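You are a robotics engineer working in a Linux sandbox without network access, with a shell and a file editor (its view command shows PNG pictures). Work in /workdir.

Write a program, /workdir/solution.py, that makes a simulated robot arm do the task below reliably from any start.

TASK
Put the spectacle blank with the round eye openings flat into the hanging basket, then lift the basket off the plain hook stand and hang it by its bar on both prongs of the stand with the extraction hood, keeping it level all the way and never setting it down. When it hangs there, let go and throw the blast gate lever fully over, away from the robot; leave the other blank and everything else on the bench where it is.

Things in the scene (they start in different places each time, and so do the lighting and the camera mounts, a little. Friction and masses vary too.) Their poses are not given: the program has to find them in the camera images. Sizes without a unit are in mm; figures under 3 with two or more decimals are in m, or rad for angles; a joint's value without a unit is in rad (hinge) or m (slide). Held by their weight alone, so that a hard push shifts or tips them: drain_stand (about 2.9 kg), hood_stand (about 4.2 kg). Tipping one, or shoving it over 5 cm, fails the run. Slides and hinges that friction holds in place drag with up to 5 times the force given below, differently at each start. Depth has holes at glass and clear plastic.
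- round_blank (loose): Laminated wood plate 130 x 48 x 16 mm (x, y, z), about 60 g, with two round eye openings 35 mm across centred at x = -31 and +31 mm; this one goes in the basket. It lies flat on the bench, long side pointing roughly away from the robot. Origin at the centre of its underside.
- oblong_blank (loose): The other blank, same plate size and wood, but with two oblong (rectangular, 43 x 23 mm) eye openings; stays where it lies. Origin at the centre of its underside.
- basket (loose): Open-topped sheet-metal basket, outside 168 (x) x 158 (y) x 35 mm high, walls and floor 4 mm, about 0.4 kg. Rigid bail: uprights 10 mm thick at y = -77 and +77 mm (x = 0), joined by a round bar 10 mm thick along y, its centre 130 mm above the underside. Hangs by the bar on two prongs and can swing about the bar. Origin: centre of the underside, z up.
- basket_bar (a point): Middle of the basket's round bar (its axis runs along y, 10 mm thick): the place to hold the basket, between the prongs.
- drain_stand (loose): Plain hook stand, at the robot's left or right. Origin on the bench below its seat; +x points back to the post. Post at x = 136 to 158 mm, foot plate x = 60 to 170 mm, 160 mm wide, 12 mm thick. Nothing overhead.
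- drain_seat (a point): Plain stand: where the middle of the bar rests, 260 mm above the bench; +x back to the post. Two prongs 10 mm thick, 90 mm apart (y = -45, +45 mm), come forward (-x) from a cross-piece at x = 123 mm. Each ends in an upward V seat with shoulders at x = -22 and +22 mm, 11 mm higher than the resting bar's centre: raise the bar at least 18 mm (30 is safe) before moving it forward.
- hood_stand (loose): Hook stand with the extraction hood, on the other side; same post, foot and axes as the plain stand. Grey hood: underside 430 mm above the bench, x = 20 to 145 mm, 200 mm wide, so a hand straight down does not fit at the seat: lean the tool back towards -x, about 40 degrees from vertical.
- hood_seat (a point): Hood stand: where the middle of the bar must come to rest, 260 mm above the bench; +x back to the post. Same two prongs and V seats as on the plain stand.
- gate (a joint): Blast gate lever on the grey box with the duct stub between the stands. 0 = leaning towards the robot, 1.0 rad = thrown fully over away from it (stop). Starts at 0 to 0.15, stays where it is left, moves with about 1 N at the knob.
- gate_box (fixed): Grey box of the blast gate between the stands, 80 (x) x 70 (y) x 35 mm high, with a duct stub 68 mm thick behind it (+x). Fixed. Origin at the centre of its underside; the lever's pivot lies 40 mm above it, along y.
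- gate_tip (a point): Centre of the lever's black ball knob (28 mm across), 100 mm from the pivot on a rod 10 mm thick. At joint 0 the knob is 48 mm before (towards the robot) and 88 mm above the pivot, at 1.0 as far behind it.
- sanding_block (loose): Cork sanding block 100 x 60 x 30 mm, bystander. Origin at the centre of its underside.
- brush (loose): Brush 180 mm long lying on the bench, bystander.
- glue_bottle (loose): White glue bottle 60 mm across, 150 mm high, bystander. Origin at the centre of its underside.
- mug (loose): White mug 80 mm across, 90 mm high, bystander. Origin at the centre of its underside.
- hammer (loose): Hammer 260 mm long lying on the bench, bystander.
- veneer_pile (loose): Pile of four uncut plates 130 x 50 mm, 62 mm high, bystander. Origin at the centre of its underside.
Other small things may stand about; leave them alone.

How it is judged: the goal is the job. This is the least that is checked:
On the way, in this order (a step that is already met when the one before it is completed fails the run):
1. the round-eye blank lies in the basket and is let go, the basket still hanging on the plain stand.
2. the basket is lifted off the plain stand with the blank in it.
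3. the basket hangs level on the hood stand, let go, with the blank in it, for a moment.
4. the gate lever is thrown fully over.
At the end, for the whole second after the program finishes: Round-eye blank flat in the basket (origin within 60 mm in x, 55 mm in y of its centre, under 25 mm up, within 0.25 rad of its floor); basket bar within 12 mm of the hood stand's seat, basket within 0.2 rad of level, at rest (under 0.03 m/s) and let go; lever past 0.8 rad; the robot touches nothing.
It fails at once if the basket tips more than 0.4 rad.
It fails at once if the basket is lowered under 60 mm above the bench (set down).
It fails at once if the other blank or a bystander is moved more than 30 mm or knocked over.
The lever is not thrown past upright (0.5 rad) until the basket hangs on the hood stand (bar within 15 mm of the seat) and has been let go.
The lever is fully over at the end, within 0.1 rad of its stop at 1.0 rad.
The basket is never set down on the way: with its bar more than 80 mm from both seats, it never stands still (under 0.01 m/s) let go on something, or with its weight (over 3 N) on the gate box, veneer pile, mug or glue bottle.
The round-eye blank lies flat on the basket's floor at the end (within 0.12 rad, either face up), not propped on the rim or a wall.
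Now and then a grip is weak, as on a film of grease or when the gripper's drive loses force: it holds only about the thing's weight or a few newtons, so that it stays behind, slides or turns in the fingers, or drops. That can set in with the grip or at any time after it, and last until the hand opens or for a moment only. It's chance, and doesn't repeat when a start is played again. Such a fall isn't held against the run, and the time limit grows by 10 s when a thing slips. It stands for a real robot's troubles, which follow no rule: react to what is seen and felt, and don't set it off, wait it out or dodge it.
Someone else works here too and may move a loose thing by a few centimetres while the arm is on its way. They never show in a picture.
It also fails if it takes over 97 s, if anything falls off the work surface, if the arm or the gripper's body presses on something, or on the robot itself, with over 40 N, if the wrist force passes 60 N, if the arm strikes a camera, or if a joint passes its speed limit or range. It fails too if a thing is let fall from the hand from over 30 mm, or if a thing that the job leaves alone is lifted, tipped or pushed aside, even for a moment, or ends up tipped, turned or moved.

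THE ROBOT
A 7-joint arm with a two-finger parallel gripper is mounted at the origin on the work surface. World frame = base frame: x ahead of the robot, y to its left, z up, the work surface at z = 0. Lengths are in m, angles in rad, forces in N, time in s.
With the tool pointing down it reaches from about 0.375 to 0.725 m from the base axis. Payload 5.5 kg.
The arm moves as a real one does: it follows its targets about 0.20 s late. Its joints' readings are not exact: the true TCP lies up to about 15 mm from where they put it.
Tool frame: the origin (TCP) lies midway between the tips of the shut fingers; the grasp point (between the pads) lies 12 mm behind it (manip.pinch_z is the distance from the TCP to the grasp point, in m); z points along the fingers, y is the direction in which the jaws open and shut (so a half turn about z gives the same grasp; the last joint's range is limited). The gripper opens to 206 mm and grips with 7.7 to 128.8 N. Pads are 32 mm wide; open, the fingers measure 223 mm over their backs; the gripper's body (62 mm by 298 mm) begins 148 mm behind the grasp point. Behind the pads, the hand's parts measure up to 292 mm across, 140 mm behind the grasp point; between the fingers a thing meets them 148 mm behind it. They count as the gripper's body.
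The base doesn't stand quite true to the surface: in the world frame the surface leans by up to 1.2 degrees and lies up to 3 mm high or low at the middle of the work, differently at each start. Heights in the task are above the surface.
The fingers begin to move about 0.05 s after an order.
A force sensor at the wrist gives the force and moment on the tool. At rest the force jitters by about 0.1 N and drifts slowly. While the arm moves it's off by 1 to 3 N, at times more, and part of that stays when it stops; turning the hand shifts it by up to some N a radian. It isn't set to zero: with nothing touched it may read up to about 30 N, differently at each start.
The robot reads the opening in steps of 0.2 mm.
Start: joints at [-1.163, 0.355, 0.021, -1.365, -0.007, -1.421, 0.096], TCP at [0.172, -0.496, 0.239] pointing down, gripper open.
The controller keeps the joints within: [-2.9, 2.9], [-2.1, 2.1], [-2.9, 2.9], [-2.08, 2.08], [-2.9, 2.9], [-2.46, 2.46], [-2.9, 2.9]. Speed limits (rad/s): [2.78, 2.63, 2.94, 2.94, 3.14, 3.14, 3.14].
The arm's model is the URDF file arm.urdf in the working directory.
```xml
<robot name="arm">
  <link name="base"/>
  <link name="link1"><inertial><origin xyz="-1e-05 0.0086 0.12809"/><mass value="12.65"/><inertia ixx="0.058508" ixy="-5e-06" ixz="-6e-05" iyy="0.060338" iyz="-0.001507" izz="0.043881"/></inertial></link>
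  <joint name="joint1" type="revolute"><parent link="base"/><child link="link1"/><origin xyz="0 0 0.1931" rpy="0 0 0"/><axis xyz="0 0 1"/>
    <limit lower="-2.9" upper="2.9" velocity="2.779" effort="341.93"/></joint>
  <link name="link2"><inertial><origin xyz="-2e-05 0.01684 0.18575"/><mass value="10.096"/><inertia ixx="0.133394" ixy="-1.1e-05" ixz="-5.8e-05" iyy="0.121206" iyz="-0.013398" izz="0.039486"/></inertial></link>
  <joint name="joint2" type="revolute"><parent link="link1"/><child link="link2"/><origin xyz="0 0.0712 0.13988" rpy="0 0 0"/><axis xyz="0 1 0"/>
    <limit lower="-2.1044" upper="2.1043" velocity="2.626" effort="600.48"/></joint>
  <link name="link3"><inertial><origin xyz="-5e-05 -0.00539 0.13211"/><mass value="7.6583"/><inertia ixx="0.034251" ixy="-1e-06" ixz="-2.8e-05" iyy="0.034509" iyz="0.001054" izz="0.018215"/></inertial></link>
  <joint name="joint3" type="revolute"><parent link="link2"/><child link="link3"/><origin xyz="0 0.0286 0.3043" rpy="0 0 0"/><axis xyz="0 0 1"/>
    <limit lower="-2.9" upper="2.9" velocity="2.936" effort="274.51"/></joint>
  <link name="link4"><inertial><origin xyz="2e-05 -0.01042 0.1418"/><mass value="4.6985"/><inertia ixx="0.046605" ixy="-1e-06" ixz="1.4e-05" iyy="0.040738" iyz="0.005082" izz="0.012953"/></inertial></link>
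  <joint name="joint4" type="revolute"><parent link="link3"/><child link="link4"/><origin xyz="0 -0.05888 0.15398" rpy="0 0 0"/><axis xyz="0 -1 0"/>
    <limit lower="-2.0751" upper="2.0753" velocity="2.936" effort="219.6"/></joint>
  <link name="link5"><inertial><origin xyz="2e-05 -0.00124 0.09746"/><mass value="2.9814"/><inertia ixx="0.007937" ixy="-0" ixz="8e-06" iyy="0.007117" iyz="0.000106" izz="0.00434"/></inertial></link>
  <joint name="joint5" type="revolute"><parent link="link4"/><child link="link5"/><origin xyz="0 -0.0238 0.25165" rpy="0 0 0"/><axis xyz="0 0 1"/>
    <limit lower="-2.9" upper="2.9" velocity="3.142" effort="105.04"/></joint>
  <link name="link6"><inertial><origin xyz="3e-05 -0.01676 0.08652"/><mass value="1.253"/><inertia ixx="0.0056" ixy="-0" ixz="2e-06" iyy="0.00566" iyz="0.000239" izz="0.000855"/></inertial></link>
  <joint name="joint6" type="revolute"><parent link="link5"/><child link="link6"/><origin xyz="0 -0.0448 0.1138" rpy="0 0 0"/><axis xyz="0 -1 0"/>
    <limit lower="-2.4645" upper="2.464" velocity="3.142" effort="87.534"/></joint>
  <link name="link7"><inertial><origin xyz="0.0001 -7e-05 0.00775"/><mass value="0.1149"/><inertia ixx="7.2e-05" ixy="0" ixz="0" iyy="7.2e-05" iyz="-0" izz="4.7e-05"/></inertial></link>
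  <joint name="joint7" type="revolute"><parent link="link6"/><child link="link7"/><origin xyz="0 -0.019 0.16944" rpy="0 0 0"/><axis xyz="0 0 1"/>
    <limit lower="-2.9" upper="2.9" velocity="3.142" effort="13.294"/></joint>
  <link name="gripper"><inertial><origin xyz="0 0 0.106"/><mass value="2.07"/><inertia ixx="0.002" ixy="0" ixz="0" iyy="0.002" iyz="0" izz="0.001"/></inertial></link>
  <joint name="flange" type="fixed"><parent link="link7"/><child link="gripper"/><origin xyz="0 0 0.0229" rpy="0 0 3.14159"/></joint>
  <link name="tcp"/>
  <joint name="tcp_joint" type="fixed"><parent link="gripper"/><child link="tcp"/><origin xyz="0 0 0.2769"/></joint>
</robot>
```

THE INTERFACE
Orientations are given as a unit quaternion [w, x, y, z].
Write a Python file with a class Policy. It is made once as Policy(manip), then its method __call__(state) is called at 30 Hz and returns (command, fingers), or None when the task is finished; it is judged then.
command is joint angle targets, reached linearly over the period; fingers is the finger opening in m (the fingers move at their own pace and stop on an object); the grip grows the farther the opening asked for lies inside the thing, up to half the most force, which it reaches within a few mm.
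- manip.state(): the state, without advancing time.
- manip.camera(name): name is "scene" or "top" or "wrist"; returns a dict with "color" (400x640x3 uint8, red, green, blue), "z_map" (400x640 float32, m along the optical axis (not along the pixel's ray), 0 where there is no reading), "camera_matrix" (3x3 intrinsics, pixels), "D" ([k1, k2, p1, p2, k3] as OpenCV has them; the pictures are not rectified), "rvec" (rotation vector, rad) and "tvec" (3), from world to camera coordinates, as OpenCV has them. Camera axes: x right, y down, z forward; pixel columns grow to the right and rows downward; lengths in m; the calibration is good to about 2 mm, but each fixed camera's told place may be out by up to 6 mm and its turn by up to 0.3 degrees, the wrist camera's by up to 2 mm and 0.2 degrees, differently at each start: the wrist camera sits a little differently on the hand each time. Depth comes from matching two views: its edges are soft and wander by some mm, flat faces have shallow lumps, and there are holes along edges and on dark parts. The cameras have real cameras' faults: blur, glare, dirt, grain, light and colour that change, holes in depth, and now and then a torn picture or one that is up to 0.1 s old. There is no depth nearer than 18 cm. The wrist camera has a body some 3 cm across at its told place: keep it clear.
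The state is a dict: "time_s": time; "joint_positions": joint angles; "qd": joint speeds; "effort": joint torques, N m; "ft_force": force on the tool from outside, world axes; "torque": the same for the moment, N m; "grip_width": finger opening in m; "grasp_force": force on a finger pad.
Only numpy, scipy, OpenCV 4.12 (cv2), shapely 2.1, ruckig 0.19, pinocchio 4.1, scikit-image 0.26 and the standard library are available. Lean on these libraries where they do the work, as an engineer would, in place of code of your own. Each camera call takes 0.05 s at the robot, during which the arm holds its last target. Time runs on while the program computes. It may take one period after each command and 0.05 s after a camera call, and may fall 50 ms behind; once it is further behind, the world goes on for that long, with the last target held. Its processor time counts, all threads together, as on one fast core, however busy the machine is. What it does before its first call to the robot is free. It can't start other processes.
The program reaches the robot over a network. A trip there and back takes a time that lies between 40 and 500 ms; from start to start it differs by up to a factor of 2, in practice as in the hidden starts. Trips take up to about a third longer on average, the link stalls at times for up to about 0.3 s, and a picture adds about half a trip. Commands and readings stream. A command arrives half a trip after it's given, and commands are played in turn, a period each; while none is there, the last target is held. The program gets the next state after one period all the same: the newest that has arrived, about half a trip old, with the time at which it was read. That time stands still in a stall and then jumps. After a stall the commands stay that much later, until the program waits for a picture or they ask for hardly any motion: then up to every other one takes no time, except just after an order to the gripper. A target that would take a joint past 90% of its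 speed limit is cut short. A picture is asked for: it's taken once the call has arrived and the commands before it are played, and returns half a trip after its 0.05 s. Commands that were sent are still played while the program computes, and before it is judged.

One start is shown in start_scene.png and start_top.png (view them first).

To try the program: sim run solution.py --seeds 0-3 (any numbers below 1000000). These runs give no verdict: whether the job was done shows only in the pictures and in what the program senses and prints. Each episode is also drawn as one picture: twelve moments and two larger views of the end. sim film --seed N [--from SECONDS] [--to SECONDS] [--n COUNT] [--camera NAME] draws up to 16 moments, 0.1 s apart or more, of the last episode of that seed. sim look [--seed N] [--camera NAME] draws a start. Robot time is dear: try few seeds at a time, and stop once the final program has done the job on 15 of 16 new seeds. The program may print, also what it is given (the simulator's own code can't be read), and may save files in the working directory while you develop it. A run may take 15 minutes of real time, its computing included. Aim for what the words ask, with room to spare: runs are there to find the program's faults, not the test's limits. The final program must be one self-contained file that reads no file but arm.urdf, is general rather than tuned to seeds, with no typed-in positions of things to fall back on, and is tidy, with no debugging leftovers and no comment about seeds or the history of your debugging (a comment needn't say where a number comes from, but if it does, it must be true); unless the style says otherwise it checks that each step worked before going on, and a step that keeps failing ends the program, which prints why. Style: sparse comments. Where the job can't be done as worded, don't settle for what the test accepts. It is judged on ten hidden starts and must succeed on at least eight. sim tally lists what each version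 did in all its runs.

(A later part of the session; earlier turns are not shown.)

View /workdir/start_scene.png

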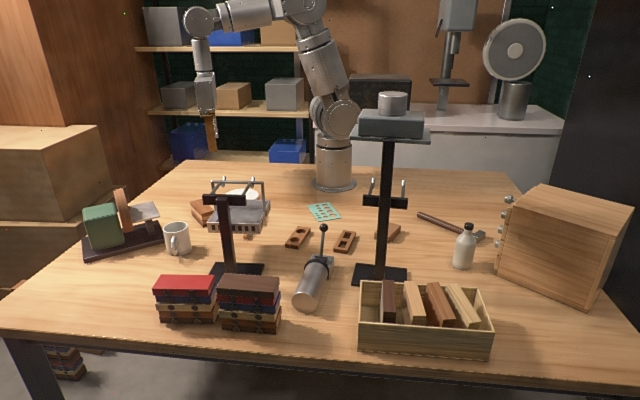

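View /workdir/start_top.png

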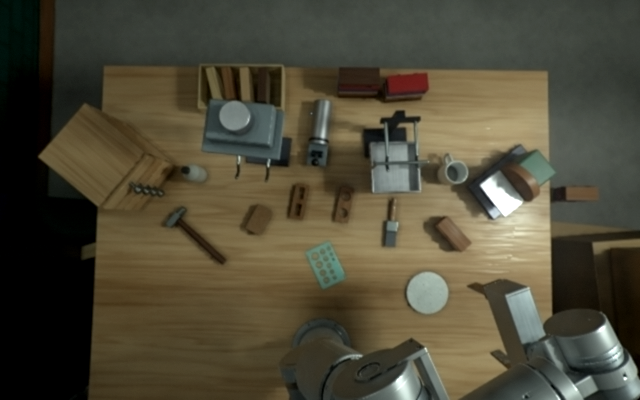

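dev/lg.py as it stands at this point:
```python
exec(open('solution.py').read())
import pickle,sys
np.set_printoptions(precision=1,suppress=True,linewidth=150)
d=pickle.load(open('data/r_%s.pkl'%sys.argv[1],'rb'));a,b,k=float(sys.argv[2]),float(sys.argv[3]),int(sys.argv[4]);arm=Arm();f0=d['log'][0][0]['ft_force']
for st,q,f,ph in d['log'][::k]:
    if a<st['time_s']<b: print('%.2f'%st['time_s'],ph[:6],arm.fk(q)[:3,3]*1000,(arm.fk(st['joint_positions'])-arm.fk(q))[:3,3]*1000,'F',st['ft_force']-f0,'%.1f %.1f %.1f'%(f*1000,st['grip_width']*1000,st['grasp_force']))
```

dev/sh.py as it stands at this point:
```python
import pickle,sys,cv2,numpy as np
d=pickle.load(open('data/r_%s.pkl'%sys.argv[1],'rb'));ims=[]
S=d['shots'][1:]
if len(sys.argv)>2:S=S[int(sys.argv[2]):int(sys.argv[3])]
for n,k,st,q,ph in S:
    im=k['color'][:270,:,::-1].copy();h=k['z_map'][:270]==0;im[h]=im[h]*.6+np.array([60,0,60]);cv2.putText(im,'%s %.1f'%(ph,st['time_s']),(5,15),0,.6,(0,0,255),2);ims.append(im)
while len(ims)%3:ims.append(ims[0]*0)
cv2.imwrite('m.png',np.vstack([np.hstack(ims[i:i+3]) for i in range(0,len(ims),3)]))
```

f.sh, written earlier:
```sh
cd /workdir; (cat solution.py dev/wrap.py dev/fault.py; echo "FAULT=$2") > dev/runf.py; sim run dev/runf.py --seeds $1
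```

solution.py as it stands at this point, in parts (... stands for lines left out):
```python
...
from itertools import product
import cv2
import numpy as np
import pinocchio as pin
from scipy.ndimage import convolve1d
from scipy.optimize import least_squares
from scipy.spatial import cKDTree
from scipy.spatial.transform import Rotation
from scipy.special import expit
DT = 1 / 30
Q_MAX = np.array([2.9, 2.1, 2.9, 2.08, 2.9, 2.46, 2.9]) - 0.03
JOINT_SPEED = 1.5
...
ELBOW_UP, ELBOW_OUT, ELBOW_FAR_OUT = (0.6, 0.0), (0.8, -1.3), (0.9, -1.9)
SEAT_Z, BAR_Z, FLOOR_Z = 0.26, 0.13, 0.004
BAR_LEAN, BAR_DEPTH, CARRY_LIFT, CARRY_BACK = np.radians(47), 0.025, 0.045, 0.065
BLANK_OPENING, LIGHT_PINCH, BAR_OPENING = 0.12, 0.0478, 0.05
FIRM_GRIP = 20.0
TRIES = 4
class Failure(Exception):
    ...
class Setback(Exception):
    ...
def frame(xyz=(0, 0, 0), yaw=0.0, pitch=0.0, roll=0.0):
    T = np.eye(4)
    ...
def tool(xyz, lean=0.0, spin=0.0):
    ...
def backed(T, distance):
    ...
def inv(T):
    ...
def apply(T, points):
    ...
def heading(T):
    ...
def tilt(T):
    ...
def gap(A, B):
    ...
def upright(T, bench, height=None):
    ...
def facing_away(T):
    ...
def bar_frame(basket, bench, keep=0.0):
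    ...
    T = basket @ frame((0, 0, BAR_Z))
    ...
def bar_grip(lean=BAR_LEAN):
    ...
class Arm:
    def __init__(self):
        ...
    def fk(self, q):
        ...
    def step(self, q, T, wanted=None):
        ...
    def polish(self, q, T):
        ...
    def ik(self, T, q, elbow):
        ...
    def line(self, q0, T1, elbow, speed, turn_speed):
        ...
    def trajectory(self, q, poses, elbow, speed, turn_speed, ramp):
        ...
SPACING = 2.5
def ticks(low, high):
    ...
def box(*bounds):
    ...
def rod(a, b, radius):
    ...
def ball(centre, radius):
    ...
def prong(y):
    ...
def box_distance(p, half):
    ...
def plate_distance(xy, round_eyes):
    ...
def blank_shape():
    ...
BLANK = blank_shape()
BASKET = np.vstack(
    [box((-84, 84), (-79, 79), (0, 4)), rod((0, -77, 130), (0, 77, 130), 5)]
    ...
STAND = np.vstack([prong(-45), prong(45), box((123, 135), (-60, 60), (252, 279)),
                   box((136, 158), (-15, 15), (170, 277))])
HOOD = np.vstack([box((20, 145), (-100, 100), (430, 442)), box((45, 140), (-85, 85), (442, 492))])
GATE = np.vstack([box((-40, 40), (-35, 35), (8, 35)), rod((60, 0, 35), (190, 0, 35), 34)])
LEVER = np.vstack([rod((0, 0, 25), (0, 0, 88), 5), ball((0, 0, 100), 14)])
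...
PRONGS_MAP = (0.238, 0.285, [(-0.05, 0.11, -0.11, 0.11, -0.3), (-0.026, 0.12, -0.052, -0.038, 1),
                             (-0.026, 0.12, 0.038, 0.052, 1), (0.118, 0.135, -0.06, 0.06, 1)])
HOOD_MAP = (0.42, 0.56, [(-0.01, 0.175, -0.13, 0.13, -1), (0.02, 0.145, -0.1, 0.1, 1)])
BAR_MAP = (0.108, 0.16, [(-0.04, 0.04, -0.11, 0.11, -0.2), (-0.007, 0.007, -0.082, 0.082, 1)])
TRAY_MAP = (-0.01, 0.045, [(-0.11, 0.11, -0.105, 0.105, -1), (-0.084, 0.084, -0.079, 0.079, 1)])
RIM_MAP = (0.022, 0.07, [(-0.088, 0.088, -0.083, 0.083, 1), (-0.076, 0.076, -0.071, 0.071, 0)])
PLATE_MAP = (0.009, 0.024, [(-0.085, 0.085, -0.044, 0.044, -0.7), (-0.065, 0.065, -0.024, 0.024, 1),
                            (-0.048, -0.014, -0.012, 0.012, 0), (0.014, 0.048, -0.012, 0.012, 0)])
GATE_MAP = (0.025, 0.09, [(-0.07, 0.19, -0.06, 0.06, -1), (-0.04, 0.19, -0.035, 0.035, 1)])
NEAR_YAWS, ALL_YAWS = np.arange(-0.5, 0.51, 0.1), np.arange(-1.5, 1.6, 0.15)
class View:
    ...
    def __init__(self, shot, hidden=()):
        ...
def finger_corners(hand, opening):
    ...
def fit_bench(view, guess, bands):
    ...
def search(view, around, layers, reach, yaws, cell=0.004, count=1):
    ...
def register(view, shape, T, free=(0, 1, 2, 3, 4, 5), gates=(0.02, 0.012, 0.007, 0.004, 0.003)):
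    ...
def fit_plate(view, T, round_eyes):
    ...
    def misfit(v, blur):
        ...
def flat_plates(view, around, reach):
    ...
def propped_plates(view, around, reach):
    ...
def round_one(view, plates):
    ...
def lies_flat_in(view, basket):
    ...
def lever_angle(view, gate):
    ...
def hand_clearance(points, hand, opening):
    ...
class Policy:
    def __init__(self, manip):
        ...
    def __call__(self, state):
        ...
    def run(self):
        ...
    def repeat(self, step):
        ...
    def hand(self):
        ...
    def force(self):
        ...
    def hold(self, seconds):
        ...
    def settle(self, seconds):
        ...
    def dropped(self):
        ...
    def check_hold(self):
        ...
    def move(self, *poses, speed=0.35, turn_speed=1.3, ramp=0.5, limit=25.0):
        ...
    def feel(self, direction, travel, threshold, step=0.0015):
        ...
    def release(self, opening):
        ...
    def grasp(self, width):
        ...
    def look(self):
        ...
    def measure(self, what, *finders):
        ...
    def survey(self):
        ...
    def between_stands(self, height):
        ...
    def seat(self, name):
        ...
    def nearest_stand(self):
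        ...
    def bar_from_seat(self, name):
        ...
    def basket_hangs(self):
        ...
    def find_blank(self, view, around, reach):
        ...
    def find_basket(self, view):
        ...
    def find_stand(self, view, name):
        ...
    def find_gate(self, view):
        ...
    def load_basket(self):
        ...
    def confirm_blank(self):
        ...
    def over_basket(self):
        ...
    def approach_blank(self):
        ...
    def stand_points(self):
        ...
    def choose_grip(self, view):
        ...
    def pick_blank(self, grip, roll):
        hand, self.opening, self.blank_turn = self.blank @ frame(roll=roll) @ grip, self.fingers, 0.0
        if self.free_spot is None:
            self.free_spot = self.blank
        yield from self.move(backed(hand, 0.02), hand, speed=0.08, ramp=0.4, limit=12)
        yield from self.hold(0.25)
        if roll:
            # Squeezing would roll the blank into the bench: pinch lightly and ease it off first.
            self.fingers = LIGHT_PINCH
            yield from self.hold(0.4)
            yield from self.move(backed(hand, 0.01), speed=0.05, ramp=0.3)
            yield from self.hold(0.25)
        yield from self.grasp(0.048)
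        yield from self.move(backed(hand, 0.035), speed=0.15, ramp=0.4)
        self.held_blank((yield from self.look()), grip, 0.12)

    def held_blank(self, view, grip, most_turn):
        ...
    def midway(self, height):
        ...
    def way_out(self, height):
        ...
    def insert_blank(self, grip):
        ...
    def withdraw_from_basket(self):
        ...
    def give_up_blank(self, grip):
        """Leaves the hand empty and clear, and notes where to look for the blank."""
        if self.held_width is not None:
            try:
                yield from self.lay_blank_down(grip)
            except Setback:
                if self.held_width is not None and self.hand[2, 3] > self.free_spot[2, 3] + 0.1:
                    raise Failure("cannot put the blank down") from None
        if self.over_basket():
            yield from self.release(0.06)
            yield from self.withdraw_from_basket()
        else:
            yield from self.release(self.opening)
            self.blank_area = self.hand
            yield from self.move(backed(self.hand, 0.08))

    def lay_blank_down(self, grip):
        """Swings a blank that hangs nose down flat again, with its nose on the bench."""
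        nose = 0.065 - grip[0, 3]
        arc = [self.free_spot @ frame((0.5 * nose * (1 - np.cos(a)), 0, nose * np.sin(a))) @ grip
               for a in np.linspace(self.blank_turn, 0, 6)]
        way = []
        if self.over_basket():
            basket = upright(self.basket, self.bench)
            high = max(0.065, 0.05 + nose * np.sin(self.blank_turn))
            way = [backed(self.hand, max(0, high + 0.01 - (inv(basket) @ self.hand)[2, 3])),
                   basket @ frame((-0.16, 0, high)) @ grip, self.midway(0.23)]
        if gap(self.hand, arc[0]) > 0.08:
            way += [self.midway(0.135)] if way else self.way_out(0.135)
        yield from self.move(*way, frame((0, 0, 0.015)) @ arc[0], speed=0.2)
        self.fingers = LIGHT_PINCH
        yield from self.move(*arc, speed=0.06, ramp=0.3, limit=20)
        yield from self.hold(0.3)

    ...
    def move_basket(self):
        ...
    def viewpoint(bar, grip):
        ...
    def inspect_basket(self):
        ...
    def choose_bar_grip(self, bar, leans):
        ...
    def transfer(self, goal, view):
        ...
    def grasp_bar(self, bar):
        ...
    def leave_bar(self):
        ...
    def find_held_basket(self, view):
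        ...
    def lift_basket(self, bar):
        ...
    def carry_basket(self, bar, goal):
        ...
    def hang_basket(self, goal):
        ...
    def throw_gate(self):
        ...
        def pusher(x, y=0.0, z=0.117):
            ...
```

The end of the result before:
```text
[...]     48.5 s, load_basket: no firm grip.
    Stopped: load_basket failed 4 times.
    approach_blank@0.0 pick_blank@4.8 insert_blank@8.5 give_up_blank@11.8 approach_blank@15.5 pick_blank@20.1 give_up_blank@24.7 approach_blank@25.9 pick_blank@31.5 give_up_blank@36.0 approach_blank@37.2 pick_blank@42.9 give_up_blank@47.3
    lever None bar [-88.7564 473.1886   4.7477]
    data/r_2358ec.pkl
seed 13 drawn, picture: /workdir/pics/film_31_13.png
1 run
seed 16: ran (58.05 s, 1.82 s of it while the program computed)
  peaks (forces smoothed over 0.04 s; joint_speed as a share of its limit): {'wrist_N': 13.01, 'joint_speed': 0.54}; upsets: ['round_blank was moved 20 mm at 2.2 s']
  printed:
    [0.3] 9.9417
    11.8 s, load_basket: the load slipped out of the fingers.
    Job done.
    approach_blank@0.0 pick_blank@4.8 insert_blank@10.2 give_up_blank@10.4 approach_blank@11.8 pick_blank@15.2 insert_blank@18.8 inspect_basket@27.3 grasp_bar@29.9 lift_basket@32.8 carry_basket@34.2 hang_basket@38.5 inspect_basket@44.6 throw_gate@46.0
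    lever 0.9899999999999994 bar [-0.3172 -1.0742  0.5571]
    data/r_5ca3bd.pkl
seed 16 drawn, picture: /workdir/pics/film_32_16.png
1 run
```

```bash
cd /workdir; python dev/lg.py 2358ec 20.5 25.5 4; python dev/sh.py 2358ec 6 12; python dev/lg.py 2358ec 6.2 8 3; python dev/lg.py 5ca3bd 9.5 10.5 2
```

View /workdir/m.png

```text
20.52 pick_b [445.5 298.8  73.2] [-0.4 -0.6  4.3] F [ 5.7 -2.5  0.2] 64.0 64.0 0.0
20.66 pick_b [446.5 299.9  64.3] [-1.2 -1.7 12.9] F [ 5.6 -2.6  0.3] 64.0 64.0 0.0
20.78 pick_b [447.6 301.2  53.8] [-1.8 -2.3 20.9] F [ 5.4 -2.9  0.7] 64.0 64.0 0.0
20.92 pick_b [448.7 302.5  43.2] [-2.4 -2.6 24.2] F [ 6.1 -2.4  0.4] 64.0 64.0 0.0
21.04 pick_b [450.  303.6  32.7] [-3.1 -2.8 25.1] F [ 5.7 -2.7 -0. ] 64.0 64.0 0.0
21.18 pick_b [451.3 304.2  23.2] [-3.2 -2.4 23.5] F [ 5.8 -2.3  0.1] 64.0 64.0 0.0
21.32 pick_b [452.  304.5  18.3] [-2.4 -1.5 17.5] F [ 6.  -2.1 -0.1] 64.0 64.0 0.0
21.44 pick_b [452.1 304.6  17.7] [-1.5 -0.8  9.7] F [ 5.7 -2.5 -0.4] 64.0 64.0 0.0
21.51 pick_b [452.1 304.6  17.7] [-1.1 -0.7  5.7] F [ 5.6 -2.8 -0.8] 64.0 64.0 0.0
21.51 pick_b [452.1 304.6  17.7] [-1.1 -0.7  5.7] F [ 5.6 -2.8 -0.8] 64.0 64.0 0.0
21.86 pick_b [452.1 304.6  17.7] [0.2 0.1 0.6] F [ 5.5 -2.5  0.2] 47.8 64.0 0.0
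21.98 pick_b [452.1 304.6  17.7] [0.2 0.3 0.5] F [ 5.7 -2.6  0.3] 47.8 64.0 0.0
22.12 pick_b [452.1 304.6  17.7] [0.2 0.4 0.4] F [ 5.5 -2.6  0.3] 47.8 50.6 0.0
22.26 pick_b [452.  304.5  18.2] [ 0.1  0.2 -0.4] F [ 6.  -2.   1.9] 47.8 47.9 0.6
22.38 pick_b [451.4 304.3  22.6] [ 0.8  0.4 -4.9] F [ 6.3 -1.7  3.4] 47.8 47.9 1.3
22.52 pick_b [450.8 303.9  27. ] [ 1.3  0.7 -9.3] F [ 6.3 -1.6  3.6] 47.8 47.9 1.3
22.65 pick_b [450.7 303.9  27.6] [ 1.4  0.7 -9.9] F [ 6.3 -1.8  3.3] 47.8 47.9 1.3
22.79 pick_b [450.7 303.9  27.6] [ 0.4 -0.5 -9.1] F [ 5.7 -2.  -0.4] 47.8 47.9 0.0
22.93 pick_b [450.7 303.9  27.6] [-0.3 -2.6 -4.7] F [ 5.7 -2.7  0.1] 47.8 47.9 0.0
23.05 pick_b [450.7 303.9  27.6] [ 0.3 -2.6 -1.6] F [ 5.5 -2.5  0.2] 0.0 47.9 0.0
23.07 pick_b [450.7 303.9  27.6] [ 0.3 -2.4 -1.4] F [ 5.8 -2.3 -0.1] 0.0 47.9 0.0
23.32 pick_b [450.7 303.9  27.6] [-0.2 -0.  -0.6] F [ 5.5 -2.5 -0.2] 0.0 9.8 0.0
23.46 pick_b [450.7 303.9  27.6] [-0.2 -0.2 -0.4] F [ 5.4 -2.7 -0. ] 0.0 0.6 0.0
23.58 pick_b [450.7 303.9  27.6] [-0.  -0.2 -0.2] F [ 5.4 -2.7 -0.2] 0.0 0.4 0.0
23.71 pick_b [450.7 303.9  27.6] [ 0. -0.  0.] F [ 5.5 -2.6  0.1] 0.0 0.4 0.0
23.71 pick_b [450.7 303.9  27.6] [ 0. -0.  0.] F [ 5.5 -2.6  0.1] 0.0 0.4 0.0
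23.98 pick_b [450.7 303.9  27.6] [0.1 0.  0.2] F [ 5.3 -2.5  0. ] 0.0 0.4 0.0
24.12 pick_b [450.7 303.9  27.6] [0.1 0.1 0.2] F [ 5.1 -2.5 -0.1] 0.0 0.4 0.0
24.25 pick_b [450.7 303.9  27.6] [0.1 0.1 0.2] F [ 5.2 -2.6  0.1] 0.0 0.4 0.0
24.38 pick_b [450.7 303.9  27.6] [0.1 0.1 0.2] F [ 5.3 -2.5 -0. ] 0.0 0.4 0.0
24.52 pick_b [450.7 303.9  27.6] [0.1 0.1 0.2] F [ 5.2 -2.6 -0. ] 0.0 0.4 0.0
24.65 pick_b [450.7 303.9  27.6] [0.1 0.1 0.2] F [ 5.3 -2.5 -0. ] 0.0 0.4 0.0
24.78 give_u [450.7 303.9  27.6] [0.  0.1 0.2] F [ 5.1 -2.4 -0. ] 64.0 0.4 0.0
24.92 give_u [450.7 303.9  27.6] [0.1 0.1 0.2] F [ 5.2 -2.5  0.1] 64.0 14.4 0.0
25.05 give_u [450.7 303.9  27.6] [0.1 0.  0.2] F [ 5.3 -2.5  0.1] 64.0 47.0 0.0
25.19 give_u [450.6 303.9  27.9] [ 0.1  0.1 -0.2] F [ 5.4 -2.6  0. ] 64.0 63.1 0.0
25.32 give_u [449.6 303.6  36.1] [ 1.2  0.3 -8.4] F [ 5.3 -2.6  0. ] 64.0 64.0 0.0
25.45 give_u [446.  302.5  63.4] [  4.5   1.3 -35.5] F [ 5.5 -2.4 -0.6] 64.0 64.0 0.0
6.29 pick_b [449.8  53.3  13.9] [-0.8 -0.5  1.2] F [ 0.5 -2.8 -0.8] 120.0 120.0 0.0
6.39 pick_b [449.8  53.3  13.9] [-0.2 -0.3  0.6] F [ 0.5 -2.9 -0.2] 120.0 120.0 0.0
6.49 pick_b [449.8  53.3  13.9] [0.2 0.  0.6] F [ 0.7 -3.  -0.1] 0.0 120.0 0.0
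6.60 pick_b [449.8  53.3  13.9] [0.3 0.3 0.5] F [ 0.5 -3.  -0.4] 0.0 117.0 0.0
6.69 pick_b [449.8  53.3  13.9] [0.2 0.5 0.4] F [ 0.5 -3.  -0.4] 0.0 98.2 0.0
6.78 pick_b [449.8  53.3  13.9] [0.2 0.5 0.3] F [ 0.5 -3.  -0.5] 0.0 75.4 0.0
6.78 pick_b [449.8  53.3  13.9] [0.2 0.5 0.3] F [ 0.5 -3.  -0.5] 0.0 75.4 0.0
6.99 pick_b [449.8  53.3  13.9] [0.2 0.2 0.1] F [-0.  -1.5  5.7] 0.0 47.2 64.4
7.09 pick_b [449.8  53.3  13.9] [0.2 0.1 0.1] F [ 0.1 -1.6  5.3] 0.0 47.2 64.4
7.20 pick_b [449.8  53.3  14.1] [ 0.3  0.1 -0.1] F [ 0.2 -1.5  5.3] 0.0 47.2 64.4
7.30 pick_b [449.1  53.4  16.8] [ 0.9 -0.  -2.8] F [ 0.3 -1.4  5.4] 0.0 47.2 64.4
7.40 pick_b [447.   53.7  25. ] [  3.   -0.3 -11.1] F [ 0.2 -1.4  5.5] 0.0 47.2 64.4
7.49 pick_b [444.   53.8  36.7] [  6.   -0.4 -22.7] F [ 0.3 -1.5  5.5] 0.0 47.2 64.4
7.59 pick_b [441.8  53.8  44.8] [  7.2  -1.3 -30.6] F [ 1.1 -2.8 -2.5] 0.0 47.2 64.4
7.69 pick_b [441.1  53.8  47.5] [  4.2  -4.  -27.5] F [ 0.7 -3.1 -2.7] 0.0 47.2 64.4
7.79 pick_b [441.   53.8  47.7] [  0.9  -3.7 -16.3] F [-0.2 -2.7 -0.4] 0.0 47.2 64.4
7.90 pick_b [441.   53.8  47.7] [ 0.6 -1.4 -5.4] F [ 0.4 -2.9 -0.1] 0.0 47.2 64.4
7.99 pick_b [441.   53.8  47.7] [ 1.1  0.7 -1.4] F [ 0.6 -3.  -0.5] 0.0 47.2 64.4
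9.51 pick_b [497.5 -20.9 130.6] [ 0.8  3.2 -1.1] F [4.2 2.2 0.8] 48.0 48.1 7.7
9.57 pick_b [497.5 -20.9 130.6] [-0.2  2.4 -1.2] F [3.9 2.4 0.6] 48.0 48.1 2.3
9.64 pick_b [497.5 -20.9 130.6] [-0.8  1.9 -1.3] F [3.8 2.9 0.6] 48.0 48.1 0.3
9.71 pick_b [497.5 -20.9 130.6] [-0.9  1.6 -1.3] F [3.9 3.  0.1] 48.0 48.1 1.1
9.78 pick_b [497.5 -20.9 130.6] [-0.7  1.4 -1.1] F [3.8 2.9 0.4] 48.0 48.1 0.6
9.84 pick_b [497.5 -20.9 130.6] [-0.5  1.2 -0.9] F [3.7 2.7 0.7] 48.0 48.1 0.1
9.91 pick_b [497.5 -20.9 130.6] [-0.3  0.7 -0.6] F [4.1 2.8 1.3] 48.0 48.1 0.0
9.97 pick_b [497.5 -20.9 130.6] [-0.2  0.3 -0.4] F [3.9 2.7 1.3] 0.0 48.1 0.0
10.04 pick_b [497.5 -20.9 130.6] [-0.1  0.2 -0.2] F [3.9 2.6 1.3] 0.0 48.1 0.0
10.11 pick_b [497.5 -20.9 130.6] [-0.1  0.1 -0.1] F [3.7 2.7 1.2] 0.0 43.9 0.0
10.18 pick_b [497.5 -20.9 130.6] [-0.1  0.  -0. ] F [3.8 2.8 1. ] 0.0 30.3 0.0
10.24 insert [497.5 -20.9 130.5] [-0.1 -0.   0. ] F [3.9 2.7 1.1] 0.0 14.0 0.0
10.31 insert [497.5 -20.9 130.2] [-0.1 -0.1  0.4] F [3.7 2.8 1.1] 0.0 3.6 0.0
10.38 insert [497.5 -20.9 129.9] [-0.1 -0.1  0.7] F [3.9 2.6 1.2] 0.0 0.8 0.0
10.44 give_u [497.5 -20.9 129.9] [-0.1 -0.1  0.7] F [3.9 3.  1. ] 120.0 0.4 0.0
```

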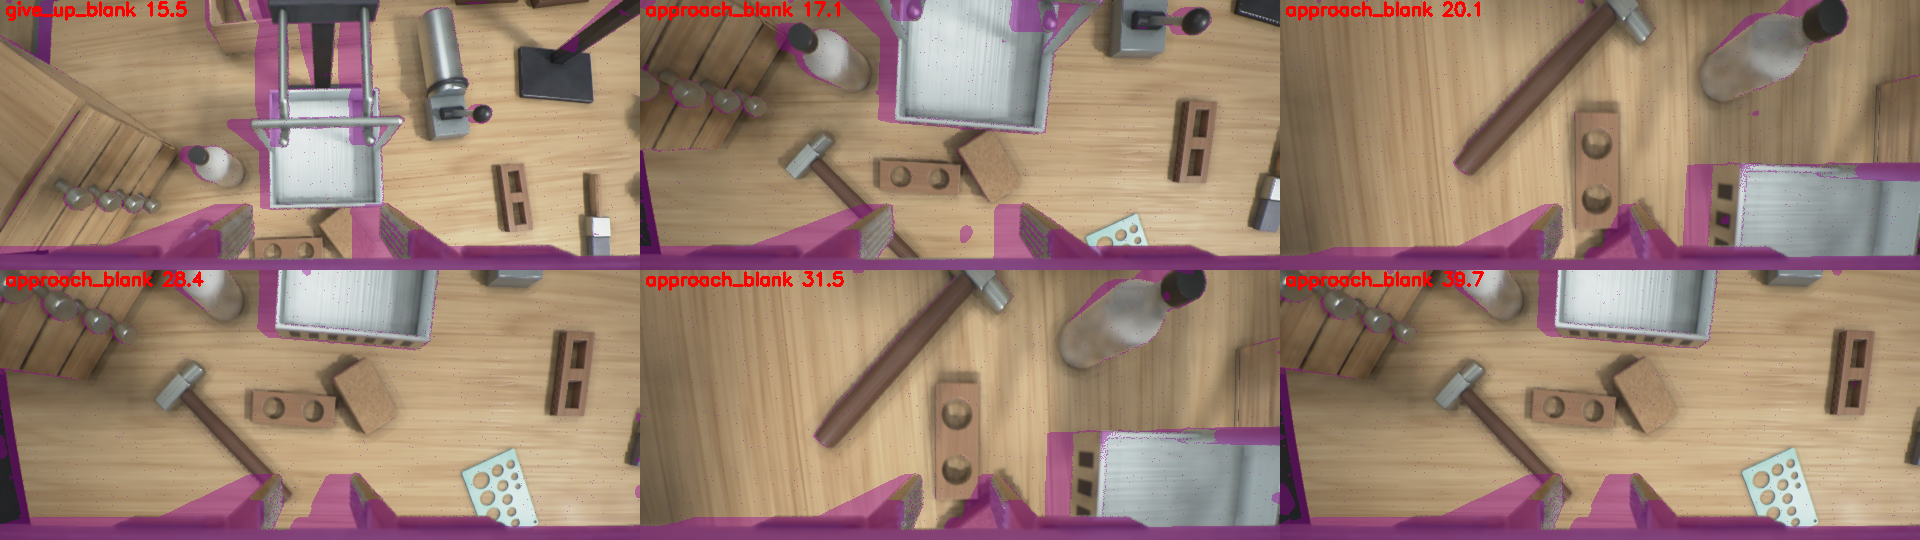

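```bash
cd /workdir; python - <<'E'
s=open('/workdir/solution.py').read()
s=s.replace("            self.fingers = LIGHT_PINCH\n","            self.fingers = LIGHT_PINCH - 0.0004\n").replace("self.free_spot[2, 3] + 0.1:","self.free_spot[2, 3] + 0.12:")
open('/workdir/solution.py','w').write(s)
E
cat > dev/fault4.py <<'E'
_W=Policy
class Policy(_W):
    n=0
    def held_blank(s,*a):
        r=_W.held_blank(s,*a);s.n+=1
        if s.n==3: s.blank_turn=.9;raise Setback('fake turn')
        return r
    def move_basket(s):
        yield from s.hold(.1);raise Failure('test over')
E
bash dev/f.sh 13 "('insert_blank',2.0,.06,.4)"; cat solution.py dev/wrap.py dev/fault4.py > dev/runf.py; sim run dev/runf.py --seeds 17
```

```text
seed 13: ran (65.83 s, 2.3 s of it while the program computed)
  peaks (forces smoothed over 0.04 s; joint_speed as a share of its limit): {'wrist_N': 9.94, 'joint_speed': 0.54}; upsets: ['round_blank was moved 32 mm at 2.1 s']
  printed:
    fault over 10.7333 0.059983 0.0
    12.7 s, over the basket: the load slipped out of the fingers.
    14.8 s, load_basket: cannot see the blank lying flat in the basket.
    Job done.
    approach_blank@0.0 pick_blank@4.8 insert_blank@8.5 give_up_blank@11.2 approach_blank@14.8 pick_blank@19.8 insert_blank@23.5 inspect_basket@34.5 grasp_bar@37.1 lift_basket@40.1 carry_basket@41.5 hang_basket@45.9 inspect_basket@52.2 throw_gate@53.6
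    lever 0.9999999999999994 bar [ 0.3849 -0.6524  1.1159]
    data/r_eabc76.pkl
seed 13 drawn, picture: /workdir/pics/film_33_13.png
1 run
seed 17: ran (38.93 s, 1.36 s of it while the program computed)
  peaks (forces smoothed over 0.04 s; joint_speed as a share of its limit): {'wrist_N': 6.46, 'joint_speed': 0.54}
  printed:
    21.2 s, load_basket: fake turn.
    Stopped: test over.
    approach_blank@0.0 pick_blank@5.0 insert_blank@8.7 give_up_blank@14.0 lay_blank_down@14.0 approach_blank@21.2 pick_blank@24.8 insert_blank@28.6
    lever None bar [  38.4151 -514.8662    8.8293]
    data/r_a02983.pkl
seed 17 drawn, picture: /workdir/pics/film_34_17.png
1 run
```

```bash
cd /workdir; sed -n '/^class Policy/,$p' solution.py; awk 'length>120{print FILENAME": "FNR}' solution.py; wc -l solution.py
```

```text
class Policy:
    def __init__(self, manip):
        self.manip, self.arm = manip, Arm()
        self.state = manip.state()
        self.q = np.array(self.state["joint_positions"], float)
        self.fingers, self.elbow, self.held_width = 0.2, ELBOW_OUT, None
        self.forces, self.stands = [], {}
        self.free_spot, self.blank_turn = None, 0.0
        self.job = self.run()

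    def __call__(self, state):
        self.state = state
        self.forces = self.forces[-3:] + [np.array(state["ft_force"])]
        return next(self.job, None)

    def run(self):
        try:
            self.survey()
            for step in (self.load_basket, self.move_basket, self.throw_gate):
                yield from self.repeat(step)
            print("Job done.")
        except (Failure, Setback) as reason:
            print(f"Stopped: {reason}.")

    def repeat(self, step):
        for _ in range(TRIES):
            try:
                return (yield from step())
            except Setback as reason:
                print(f"{self.state['time_s']:.1f} s, {step.__name__}: {reason}.")
        raise Failure(f"{step.__name__} failed {TRIES} times")

    # -- moving and sensing

    @property
    def hand(self):
        return self.arm.fk(self.q)

    @property
    def force(self):
        return np.mean(self.forces, axis=0)

    def hold(self, seconds):
        for _ in range(round(seconds / DT)):
            yield self.q, self.fingers

    def settle(self, seconds):
        """Holds still until the readings are this much newer than the last order's arrival."""
        until = self.state["time_s"] + self.trip + seconds
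        while self.state["time_s"] < until:
            yield self.q, self.fingers

    def dropped(self):
        return self.held_width is not None and self.state["grip_width"] < self.held_width / 2

    def check_hold(self):
        if self.dropped():
            self.held_width = None
            raise Setback("the load slipped out of the fingers")

    def move(self, *poses, speed=0.35, turn_speed=1.3, ramp=0.5, limit=25.0):
        """Stops if the load is lost; backs off if the force changes by more than the limit."""
        path = self.arm.trajectory(self.q, poses, self.elbow, speed, turn_speed, ramp)
        start = self.force
        for i, self.q in enumerate(path):
            yield self.q, self.fingers
            if self.dropped() or np.linalg.norm(self.force - start) > limit:
                braking = np.minimum(i + np.cumsum([0.8, 0.6, 0.4, 0.2]), len(path) - 1)
                for k in braking:
                    self.q = np.array([np.interp(k, np.arange(len(path)), joint) for joint in path.T])
                    yield self.q, self.fingers
                self.check_hold()
                for self.q in path[int(braking[-1])::-1]:
                    yield self.q, self.fingers
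                raise Setback("bumped into something")

    def feel(self, direction, travel, threshold, step=0.0015):
        """Steps along the direction until something pushes back."""
        yield from self.settle(0.35)
        start = self.force
        for _ in range(round(travel / step)):
            yield from self.move(frame(direction * step) @ self.hand, ramp=0.1)
            yield from self.settle(0.25)
            if (start - self.force) @ direction > threshold:
                return

    def release(self, opening):
        self.fingers, self.held_width = opening, None
        for _ in range(45):
            yield self.q, self.fingers
            if self.state["grip_width"] > opening - 0.004:
                break

    def grasp(self, width):
        self.fingers = 0.0
        for _ in range(45):
            yield self.q, self.fingers
            if self.state["grasp_force"] > FIRM_GRIP:
                break
        yield from self.hold(0.2)
        if abs(self.state["grip_width"] - width) > 0.004 or self.state["grasp_force"] < FIRM_GRIP:
            raise Setback("no firm grip")
        self.held_width = width

    def look(self):
        yield from self.hold(0.5)
        shot = self.manip.camera("wrist")
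        self.state = self.manip.state()
        self.check_hold()
        view = View(shot, finger_corners(self.hand, self.state["grip_width"]))
        view.bench = fit_bench(view, self.bench, (0.02, 0.008, 0.004, 0.003, 0.002))
        return view

    def measure(self, what, *finders):
        """Looks until every finder succeeds on one view, and returns that view."""
        for _ in range(3):
            view = yield from self.look()
            if all(find(view) for find in finders):
                return view
        raise Setback(f"cannot see {what}")

    # -- finding things

    def survey(self):
        for _ in range(TRIES):
            before = self.manip.state()["time_s"]
            view = View(self.manip.camera("top"))
            self.trip = np.clip(self.manip.state()["time_s"] - before, 0.15, 0.6)
            self.bench = fit_bench(view, np.eye(4), (0.035, 0.015, 0.008, 0.005, 0.004, 0.004))
            ahead = self.bench @ frame((0.55, 0, 0))
            hanging = ahead @ frame((0, 0, SEAT_Z - BAR_Z))
            (self.basket, a), = search(view, hanging, [BAR_MAP, TRAY_MAP], 0.4, NEAR_YAWS, 0.005)
            (hood, b), = search(view, ahead, [PRONGS_MAP, HOOD_MAP], 0.4, NEAR_YAWS, 0.005)
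            self.stands = {"plain": upright(self.basket, self.bench, 0), "hood": hood}
            between = self.between_stands(0)
            (self.gate, c), = search(view, between, [GATE_MAP], 0.18, NEAR_YAWS, 0.005)
            plates = search(view, between @ frame((-0.1, 0, 0)), [PLATE_MAP], 0.16, NEAR_YAWS, 0.005, 2)
            self.blank_area = frame(np.mean([T[:3, 3] for T, _ in plates], axis=0))
            if min(a, b, c, plates[0][1]) > 0.3:
                return
        raise Failure("the stands, the gate or the blanks are not to be seen")

    def between_stands(self, height):
        return upright(frame(np.mean([T[:3, 3] for T in self.stands.values()], axis=0)), self.bench, height)

    def seat(self, name):
        return self.stands[name] @ frame((0, 0, SEAT_Z))

    def nearest_stand(self):
        return min(self.stands, key=lambda name: gap(self.stands[name], self.basket))

    def bar_from_seat(self, name):
        return gap(self.basket @ frame((0, 0, BAR_Z)), self.seat(name))

    def basket_hangs(self):
        return (inv(self.bench) @ self.basket)[2, 3] > 0.1

    def find_blank(self, view, around, reach):
        on_bench = upright(around, view.bench, 0)
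        blank = round_one(view, flat_plates(view, on_bench, reach))
        for height in (0, SEAT_Z - BAR_Z + FLOOR_Z):
            if blank is None:
                blank = round_one(view, propped_plates(view, on_bench @ frame((0, 0, height)), reach))
        if blank is not None:
            self.blank = blank
        return blank is not None

    def find_basket(self, view):
        fits = [(0, None)]
        for height, outline in ((SEAT_Z - BAR_Z, TRAY_MAP), (0, RIM_MAP)):
            (guess, score), = search(view, upright(self.basket, view.bench, height), [BAR_MAP, outline], 0.15, NEAR_YAWS)
            if score > 0.25 and fits[-1][0] < 0.3:
                fits.append(register(view, BASKET, guess)[::-1])
        seen, T = max(fits, key=lambda fit: fit[0])
        if seen > 0.2:
            self.basket = facing_away(T)
        return seen > 0.2

    def find_stand(self, view, name):
        (guess, _), = search(view, upright(self.stands[name], view.bench, 0), [PRONGS_MAP], 0.07, NEAR_YAWS)
        T, seen = register(view, STAND, guess, free=(0, 1, 2, 5))
        if seen > 0.25:
            self.stands[name] = T
        return seen > 0.25

    def find_gate(self, view):
        (guess, _), = search(view, upright(self.gate, view.bench, 0), [GATE_MAP], 0.04, NEAR_YAWS)
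        T, seen = register(view, GATE, guess, free=(0, 1, 2, 5))
        self.lever = lever_angle(view, T) if seen > 0.25 else None
        if self.lever is not None:
            self.gate = T
        return self.lever is not None

    # -- the blank; a grip is the hand's pose in the frame of what it holds

    def load_basket(self):
        self.elbow = ELBOW_OUT
        grip, roll = yield from self.approach_blank()
        try:
            yield from self.pick_blank(grip, roll)
            yield from self.insert_blank(grip)
        except Setback as reason:
            yield from self.give_up_blank(grip)
            if not self.over_basket():
                raise
            print(f"{self.state['time_s']:.1f} s, over the basket: {reason}.")
        yield from self.confirm_blank()

    def confirm_blank(self):
        yield from self.measure("the blank lying flat in the basket",
                                self.find_basket, lambda view: lies_flat_in(view, self.basket))

    def over_basket(self):
        x, y, z = (inv(self.basket) @ self.hand)[:3, 3]
        return abs(x) < 0.2 and abs(y) < 0.09 and z > 0

    def approach_blank(self):
        area = upright(frame(self.blank_area[:3, 3]), self.bench, 0)
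        yield from self.move(area @ tool((-0.075, 0, 0.21)), speed=0.45, ramp=0.6)
        view = yield from self.measure("the round-eye blank", lambda view: self.find_blank(view, area, 0.22))
        for _ in range(TRIES):
            grip, roll, self.fingers = self.choose_grip(view)
            last = self.blank
            hand = last @ frame(roll=roll) @ grip
            way = [backed(hand, 0.17)] if abs(heading(last) - heading(self.hand)) > 0.6 else []
            yield from self.move(*way, backed(hand, 0.06))
            view = yield from self.measure("the round-eye blank", lambda view: self.find_blank(view, last, 0.07))
            if (inv(last) @ self.blank)[0, 0] < 0:
                self.blank = self.blank @ frame(yaw=np.pi)
            if gap(self.blank, last) < 0.012 and abs(heading(inv(last) @ self.blank)) < 0.1:
                return grip, roll
        raise Setback("the blank keeps moving")

    def stand_points(self):
        parts = [(T, STAND) for T in self.stands.values()] + [(self.stands["hood"], HOOD)]
        return np.vstack([apply(T, shape[::3, :3]) for T, shape in parts])

    def choose_grip(self, view):
        """Grip, roll and opening: near the blank's middle, but clear of the basket and the rest."""
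        p = apply(inv(self.blank), np.vstack([view.points[::3], self.stand_points(), apply(self.basket, BASKET[::5, :3])]))
        p = p[(box_distance(p[:, :2], (0.065, 0.024)) > 0.006) & (p[:, 2] > 0.005) & (np.linalg.norm(p, axis=1) < 0.35)]
        places = ((-0.02, 15), (-0.02, 20), (-0.03, 20), (-0.03, 25), (-0.03, 12), (-0.045, 15), (-0.045, 25), (-0.04, 4))
        options = []
        for roll, (x, degrees) in product((0, 0.14, -0.14), places):
            lean = np.radians(degrees)
            grip = tool((x, 0, 0.003 + 0.016 * np.sin(lean) + 0.035 * abs(roll)), lean)
            hand = frame(roll=roll) @ grip
            if self.arm.ik(self.blank @ hand, self.q, self.elbow) is not None:
                for opening in (0.064,) if roll else (BLANK_OPENING, 0.09, 0.064):
                    room = hand_clearance(p, hand, opening) - (0.005 if roll else 0)
                    if room > 0.02:
                        return grip, roll, opening
                    options.append((room, grip, roll, opening))
        room, *choice = max(options, key=lambda o: o[0], default=(0,))
        if room < 0.004:
            raise Failure("there is no room to grasp the blank")
        return choice

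    def pick_blank(self, grip, roll):
        hand, self.opening, self.blank_turn = self.blank @ frame(roll=roll) @ grip, self.fingers, 0.0
        if self.free_spot is None:
            self.free_spot = self.blank
        yield from self.move(backed(hand, 0.02), hand, speed=0.08, ramp=0.4, limit=12)
        yield from self.hold(0.25)
        if roll:
            # Squeezing would roll the blank into the bench: pinch lightly and ease it off first.
            self.fingers = LIGHT_PINCH - 0.0004
            yield from self.hold(0.4)
            yield from self.move(backed(hand, 0.01), speed=0.05, ramp=0.3)
            yield from self.hold(0.25)
        yield from self.grasp(0.048)
        yield from self.move(backed(hand, 0.035), speed=0.15, ramp=0.4)
        self.held_blank((yield from self.look()), grip, 0.12)

    def held_blank(self, view, grip, most_turn):
        """The grip as it is now. Raises a setback if the blank has slipped too far."""
        pads, seen = self.hand @ inv(grip) @ frame(grip[:3, 3]), 0
        for turn in (0, 0.3, 0.6, 0.9, 1.2):
            guess = pads @ frame(pitch=turn) @ frame(-grip[:3, 3])
            fit = register(view, BLANK, guess, free=(0, 1, 2, 4), gates=(0.012, 0.007, 0.004, 0.003))
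            if fit[1] > seen:
                held, seen = fit
            if seen > 0.4:
                break
        # A blank hanging straight down shows the camera only its edge.
        self.blank_turn = np.pi / 2
        if seen > 0.2:
            now = inv(held) @ self.hand
            self.blank_turn = tilt(now @ inv(grip))
            if self.blank_turn < most_turn and gap(now, grip) < 0.008:
                return now
        raise Setback("the blank turned or slid in the fingers")

    def midway(self, height):
        """Hand pose in the free space between the stands, in front of the gate."""
        middle = self.between_stands(height)
        return middle @ tool((self.gate[0, 3] - 0.21 - middle[0, 3], 0, 0), np.radians(15))

    def way_out(self, height):
        """From the bench to the midway point. A crosswise hand backs off before it turns."""
        spot, way = upright(self.hand, self.bench, 0.135), []
        if abs(heading(spot)) > 0.6:
            spot[0, 3] = min(spot[0, 3], self.stands["plain"][0, 3] - 0.2)
            way = [spot @ frame(yaw=yaw) @ tool((0, 0, 0), np.radians(10)) for yaw in (0, -heading(spot))]
        return way + [self.midway(height)]

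    def insert_blank(self, grip):
        basket, way = upright(self.basket, self.bench), []
        if not self.over_basket():
            way = self.way_out(0.11) + [self.midway(0.205), basket @ frame((-0.12, 0, 0.065)) @ grip]
        yield from self.move(*way, basket @ frame((-0.06, 0, 0.062)) @ grip, speed=0.25)
        now = self.held_blank((yield from self.measure("the basket", self.find_basket)), grip, 0.3)
        basket = upright(self.basket, self.bench)
        yield from self.move(basket @ frame((-0.045, 0, 0.05)) @ now, basket @ frame((-0.008, 0, 0.045)) @ now,
                             speed=0.1, ramp=0.35, limit=10)
        now = self.held_blank((yield from self.look()), grip, 0.35)
        lowest = min(0, apply(now, np.array([-0.016, 0, 0]))[2])
        yield from self.move(basket @ frame((-0.004, 0, FLOOR_Z + 0.002 - lowest)) @ now, speed=0.08, ramp=0.35, limit=10)
        yield from self.hold(0.35)
        yield from self.release(0.06)
        yield from self.withdraw_from_basket()

    def withdraw_from_basket(self):
        height = (inv(self.basket) @ self.hand)[2, 3]
        yield from self.move(backed(self.hand, max(0.01, 0.16 - height)), speed=0.2)
        self.fingers = BLANK_OPENING
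        self.blank_area = self.basket @ frame((-0.1, 0, 0))

    def give_up_blank(self, grip):
        """Leaves the hand empty and clear, and notes where to look for the blank."""
        if self.held_width is not None:
            try:
                yield from self.lay_blank_down(grip)
            except Setback:
                if self.held_width is not None and self.hand[2, 3] > self.free_spot[2, 3] + 0.12:
                    raise Failure("cannot put the blank down") from None
        if self.over_basket():
            yield from self.release(0.06)
            yield from self.withdraw_from_basket()
        else:
            yield from self.release(self.opening)
            self.blank_area = self.hand
            yield from self.move(backed(self.hand, 0.08))

    def lay_blank_down(self, grip):
        """Swings a blank that hangs nose down flat again, with its nose on the bench."""
        nose = 0.065 - grip[0, 3]
        arc = [self.free_spot @ frame((0.5 * nose * (1 - np.cos(a)), 0, nose * np.sin(a))) @ grip
               for a in np.linspace(self.blank_turn, 0, 6)]
        way = []
        if self.over_basket():
            basket = upright(self.basket, self.bench)
            high = max(0.065, 0.05 + nose * np.sin(self.blank_turn))
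            way = [backed(self.hand, max(0, high + 0.01 - (inv(basket) @ self.hand)[2, 3])),
                   basket @ frame((-0.16, 0, high)) @ grip, self.midway(0.23)]
        if gap(self.hand, arc[0]) > 0.08:
            way += [self.midway(0.135)] if way else self.way_out(0.135)
        yield from self.move(*way, frame((0, 0, 0.015)) @ arc[0], speed=0.2)
        self.fingers = LIGHT_PINCH
        yield from self.move(*arc, speed=0.06, ramp=0.3, limit=20)
        yield from self.hold(0.3)

    # -- the basket

    def move_basket(self):
        view = yield from self.inspect_basket()
        if not self.basket_hangs():
            # The steep grip needed on the bench does not fit under the hood.
            self.blank_area = self.basket @ frame((-0.1, 0, 0))
            yield from self.transfer("plain", view)
            view = yield from self.inspect_basket()
            if not lies_flat_in(view, self.basket):
                yield from self.repeat(self.load_basket)
                view = yield from self.inspect_basket()
        if self.bar_from_seat("hood") > 0.007:
            yield from self.transfer("hood", view)
            view = yield from self.inspect_basket()
        if self.bar_from_seat("hood") > 0.007 or tilt(inv(view.bench) @ self.basket) > 0.15:
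            raise Setback("the basket does not hang level in the seat")
        if not lies_flat_in(view, self.basket):
            yield from self.confirm_blank()

    @staticmethod
    def viewpoint(bar, grip):
        """In front of a bar or seat, shifted so that the wrist camera sees both its ends."""
        return bar @ frame((-CARRY_BACK, 0.055, CARRY_LIFT)) @ grip

    def inspect_basket(self):
        self.elbow, self.fingers = ELBOW_FAR_OUT, BAR_OPENING
        for _ in range(TRIES):
            last = self.basket
            lean = BAR_LEAN if self.bar_from_seat(self.nearest_stand()) < 0.06 else np.radians(28)
            bar = upright(last @ frame((0, 0, BAR_Z)), self.bench)
            yield from self.move(backed(self.viewpoint(bar, bar_grip(lean)), 0.03))
            view = yield from self.measure("the basket", self.find_basket)
            if gap(self.basket, last) < 0.025:
                if not self.basket_hangs() or self.find_stand(view, self.nearest_stand()):
                    return view
        raise Setback("cannot make out the basket and its stand")

    def choose_bar_grip(self, bar, leans):
        obstacles, options = self.stand_points(), []
        for grip in map(bar_grip, leans):
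            if all(self.arm.ik(T @ grip, self.q, self.elbow) is not None for T in (bar, frame((-0.03, 0, 0.02)) @ bar)):
                options.append((hand_clearance(obstacles, bar @ grip, BAR_OPENING), grip))
                if options[-1][0] > 0.015:
                    break
        room, grip = max(options, key=lambda o: o[0], default=(0, None))
        if room < 0.005:
            raise Failure("there is no room to grasp the basket")
        return grip

    def transfer(self, goal, view):
        if goal == "hood":
            bar, leans, self.swing = bar_frame(self.basket, view.bench), (BAR_LEAN, BAR_LEAN + 0.08), 0.05
        else:
            bar, leans, self.swing = self.basket @ frame((0, 0, BAR_Z)), np.radians([35, 30, 40, 25]), 0.5
        self.grip = self.choose_bar_grip(bar, leans)
        try:
            yield from self.grasp_bar(bar)
            yield from self.lift_basket(bar)
            yield from self.carry_basket(bar, goal)
            yield from self.hang_basket(goal)
        except Setback as reason:
            if self.held_width is not None:
                raise Failure(f"stuck with the basket in the hand: {reason}") from None
            if self.state["grip_width"] < 0.005:
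                hand = self.arm.fk(np.array(self.state["joint_positions"]))
                self.basket = upright(hand @ inv(self.grip) @ frame((0, 0, -BAR_Z)), self.bench)
            yield from self.leave_bar()
            raise
        self.basket = self.seat(goal) @ frame((0, 0, -BAR_Z))
        yield from self.leave_bar()

    def grasp_bar(self, bar):
        # Aimed a little high, so that closing lifts the bar rather than pressing it into the seat.
        hand = bar @ frame((0, 0, 0.001)) @ self.grip
        yield from self.move(backed(hand, 0.06), speed=0.2, ramp=0.4)
        yield from self.move(hand, speed=0.08, ramp=0.4, limit=10)
        yield from self.hold(0.25)
        yield from self.grasp(0.01)

    def leave_bar(self):
        yield from self.release(BAR_OPENING)
        yield from self.move(backed(self.hand, 0.06), speed=0.15, ramp=0.4)

    def find_held_basket(self, view):
        T, seen = register(view, BASKET, self.hand @ inv(self.grip) @ frame((0, 0, -BAR_Z)))
        if seen > 0.15:
            self.basket = T
            self.grip = inv(bar_frame(T, view.bench, self.swing)) @ self.hand
        return seen > 0.15

    def lift_basket(self, bar):
        """A short lift first: a basket that slides in the fingers goes back for a new grip."""
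        yield from self.move(bar @ frame((0, 0, 0.015)) @ self.grip, speed=0.06, ramp=0.4)
        view = yield from self.look()
        seen = self.find_held_basket(view)
        slid = np.linalg.norm(inv(self.grip)[[0, 2], 3] + (0, BAR_DEPTH))
        askew = tilt(inv(view.bench) @ self.basket) > self.swing + 0.04
        if not seen or slid > 0.005 or askew or self.state["grasp_force"] < FIRM_GRIP:
            yield from self.move(bar @ frame((0, 0, 0.002)) @ self.grip, speed=0.06, ramp=0.4)
            yield from self.hold(0.3)
            self.held_width = None
            raise Setback("the bar is not held well")

    def carry_basket(self, bar, goal):
        start, end = self.seat(self.nearest_stand()), self.seat(goal)
        local = inv(start) @ bar
        x, y, z = local[:3, 3]
        raised = min(z + CARRY_LIFT, CARRY_LIFT + 0.005)
        clear = min(x, -CARRY_BACK) if abs(y) < 0.17 else x
        way = [frame((x, y, raised), heading(local)), frame((clear, y, raised), heading(local)),
               frame((clear, y, max(raised, CARRY_LIFT)))]
        yield from self.move(*[start @ T @ self.grip for T in way], speed=0.12, ramp=0.4)
        # Bowing outwards between the stands keeps the wrist far enough from the base.
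        way = [self.between_stands(SEAT_Z + CARRY_LIFT + 0.02) @ frame((-0.035, 0, 0))]
        for seat in map(self.seat, self.stands):
            inward = np.sign(way[0][1, 3] - seat[1, 3])
            way.append(seat @ frame((-CARRY_BACK, 0.14 * inward, CARRY_LIFT + 0.01), 0.15 * inward))
        way = sorted((T for T in way if (T[1, 3] - bar[1, 3]) * (end[1, 3] - T[1, 3]) > 0), key=lambda T: -gap(T, end))
        yield from self.move(*[T @ self.grip for T in way], self.viewpoint(end, self.grip),
                             speed=0.2, turn_speed=0.6, ramp=0.7)

    def hang_basket(self, goal):
        for attempt in range(1, TRIES + 1):
            try:
                yield from self.measure("the stand and the basket",
                                        self.find_held_basket, lambda view: self.find_stand(view, goal))
                seat = self.seat(goal)
                way = [(-CARRY_BACK, 0, CARRY_LIFT), (-0.04, 0, 0.035), (0, 0, 0.033), (0, 0, 0.015)]
                yield from self.move(*[seat @ frame(p) @ self.grip for p in way], speed=0.1, ramp=0.4, limit=10)
                break
            except Setback:
                if self.held_width is None or attempt == TRIES:
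                    raise
        try:
            yield from self.move(seat @ frame((0, 0, 0.003)) @ self.grip, speed=0.03, ramp=0.3, limit=10)
            yield from self.feel(-seat[:3, 2], 0.0075, 2.0)
        except Setback:
            # The bar is over the seat and has met it early; the next look shows how it lies.
            pass

    # -- the gate

    def throw_gate(self):
        hood = self.stands["hood"]
        side = np.sign(hood[1, 3])

        def pusher(x, y=0.0, z=0.117):
            """A finger's back faces the knob; the roll keeps the wrist away from the hood."""
            return self.gate @ frame((x, y, z), roll=0.1 * side) @ tool((0, 0, 0), spin=np.pi / 2)

        self.fingers = 0.0
        if self.elbow != ELBOW_UP:
            # Down to below the hood's level well clear of it, and only then forward.
            lane = self.between_stands(0)
            lane[:2, 3] = hood[0, 3] - 0.11, lane[1, 3] - 0.03 * side
            self.elbow = ELBOW_OUT
            yield from self.move(lane @ tool((0, 0, 0.28), 0.45, np.pi / 2))
            self.elbow = ELBOW_UP
            yield from self.move(lane @ tool((0, 0, 0.13), 0, np.pi / 2))
        yield from self.move(pusher(-0.11, 0.03, 0.125), speed=0.2, ramp=0.4)
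        yield from self.measure("the gate", self.find_gate)
        # The knob's centre at the stop, less its radius and a finger's thickness.
        stop = 0.1 * np.sin(0.5) - 0.014 - 0.009
        yield from self.move(pusher(-0.1), pusher(-0.085), speed=0.15, ramp=0.4)
        yield from self.move(pusher(stop - 0.0015), speed=0.07, limit=30)
        yield from self.feel(self.gate[:3, 0], 0.006, 4.0)
        yield from self.move(pusher(-0.03), pusher(-0.09, 0.03, 0.125), speed=0.15, ramp=0.4, limit=40)
        yield from self.measure("the gate", self.find_gate)
        if self.lever < 0.95:
            raise Setback(f"the lever stands at {self.lever:.2f} rad")
solution.py: 271
solution.py: 397
solution.py: 584
solution.py: 653
solution.py: 655
solution.py: 731
946 solution.py
```

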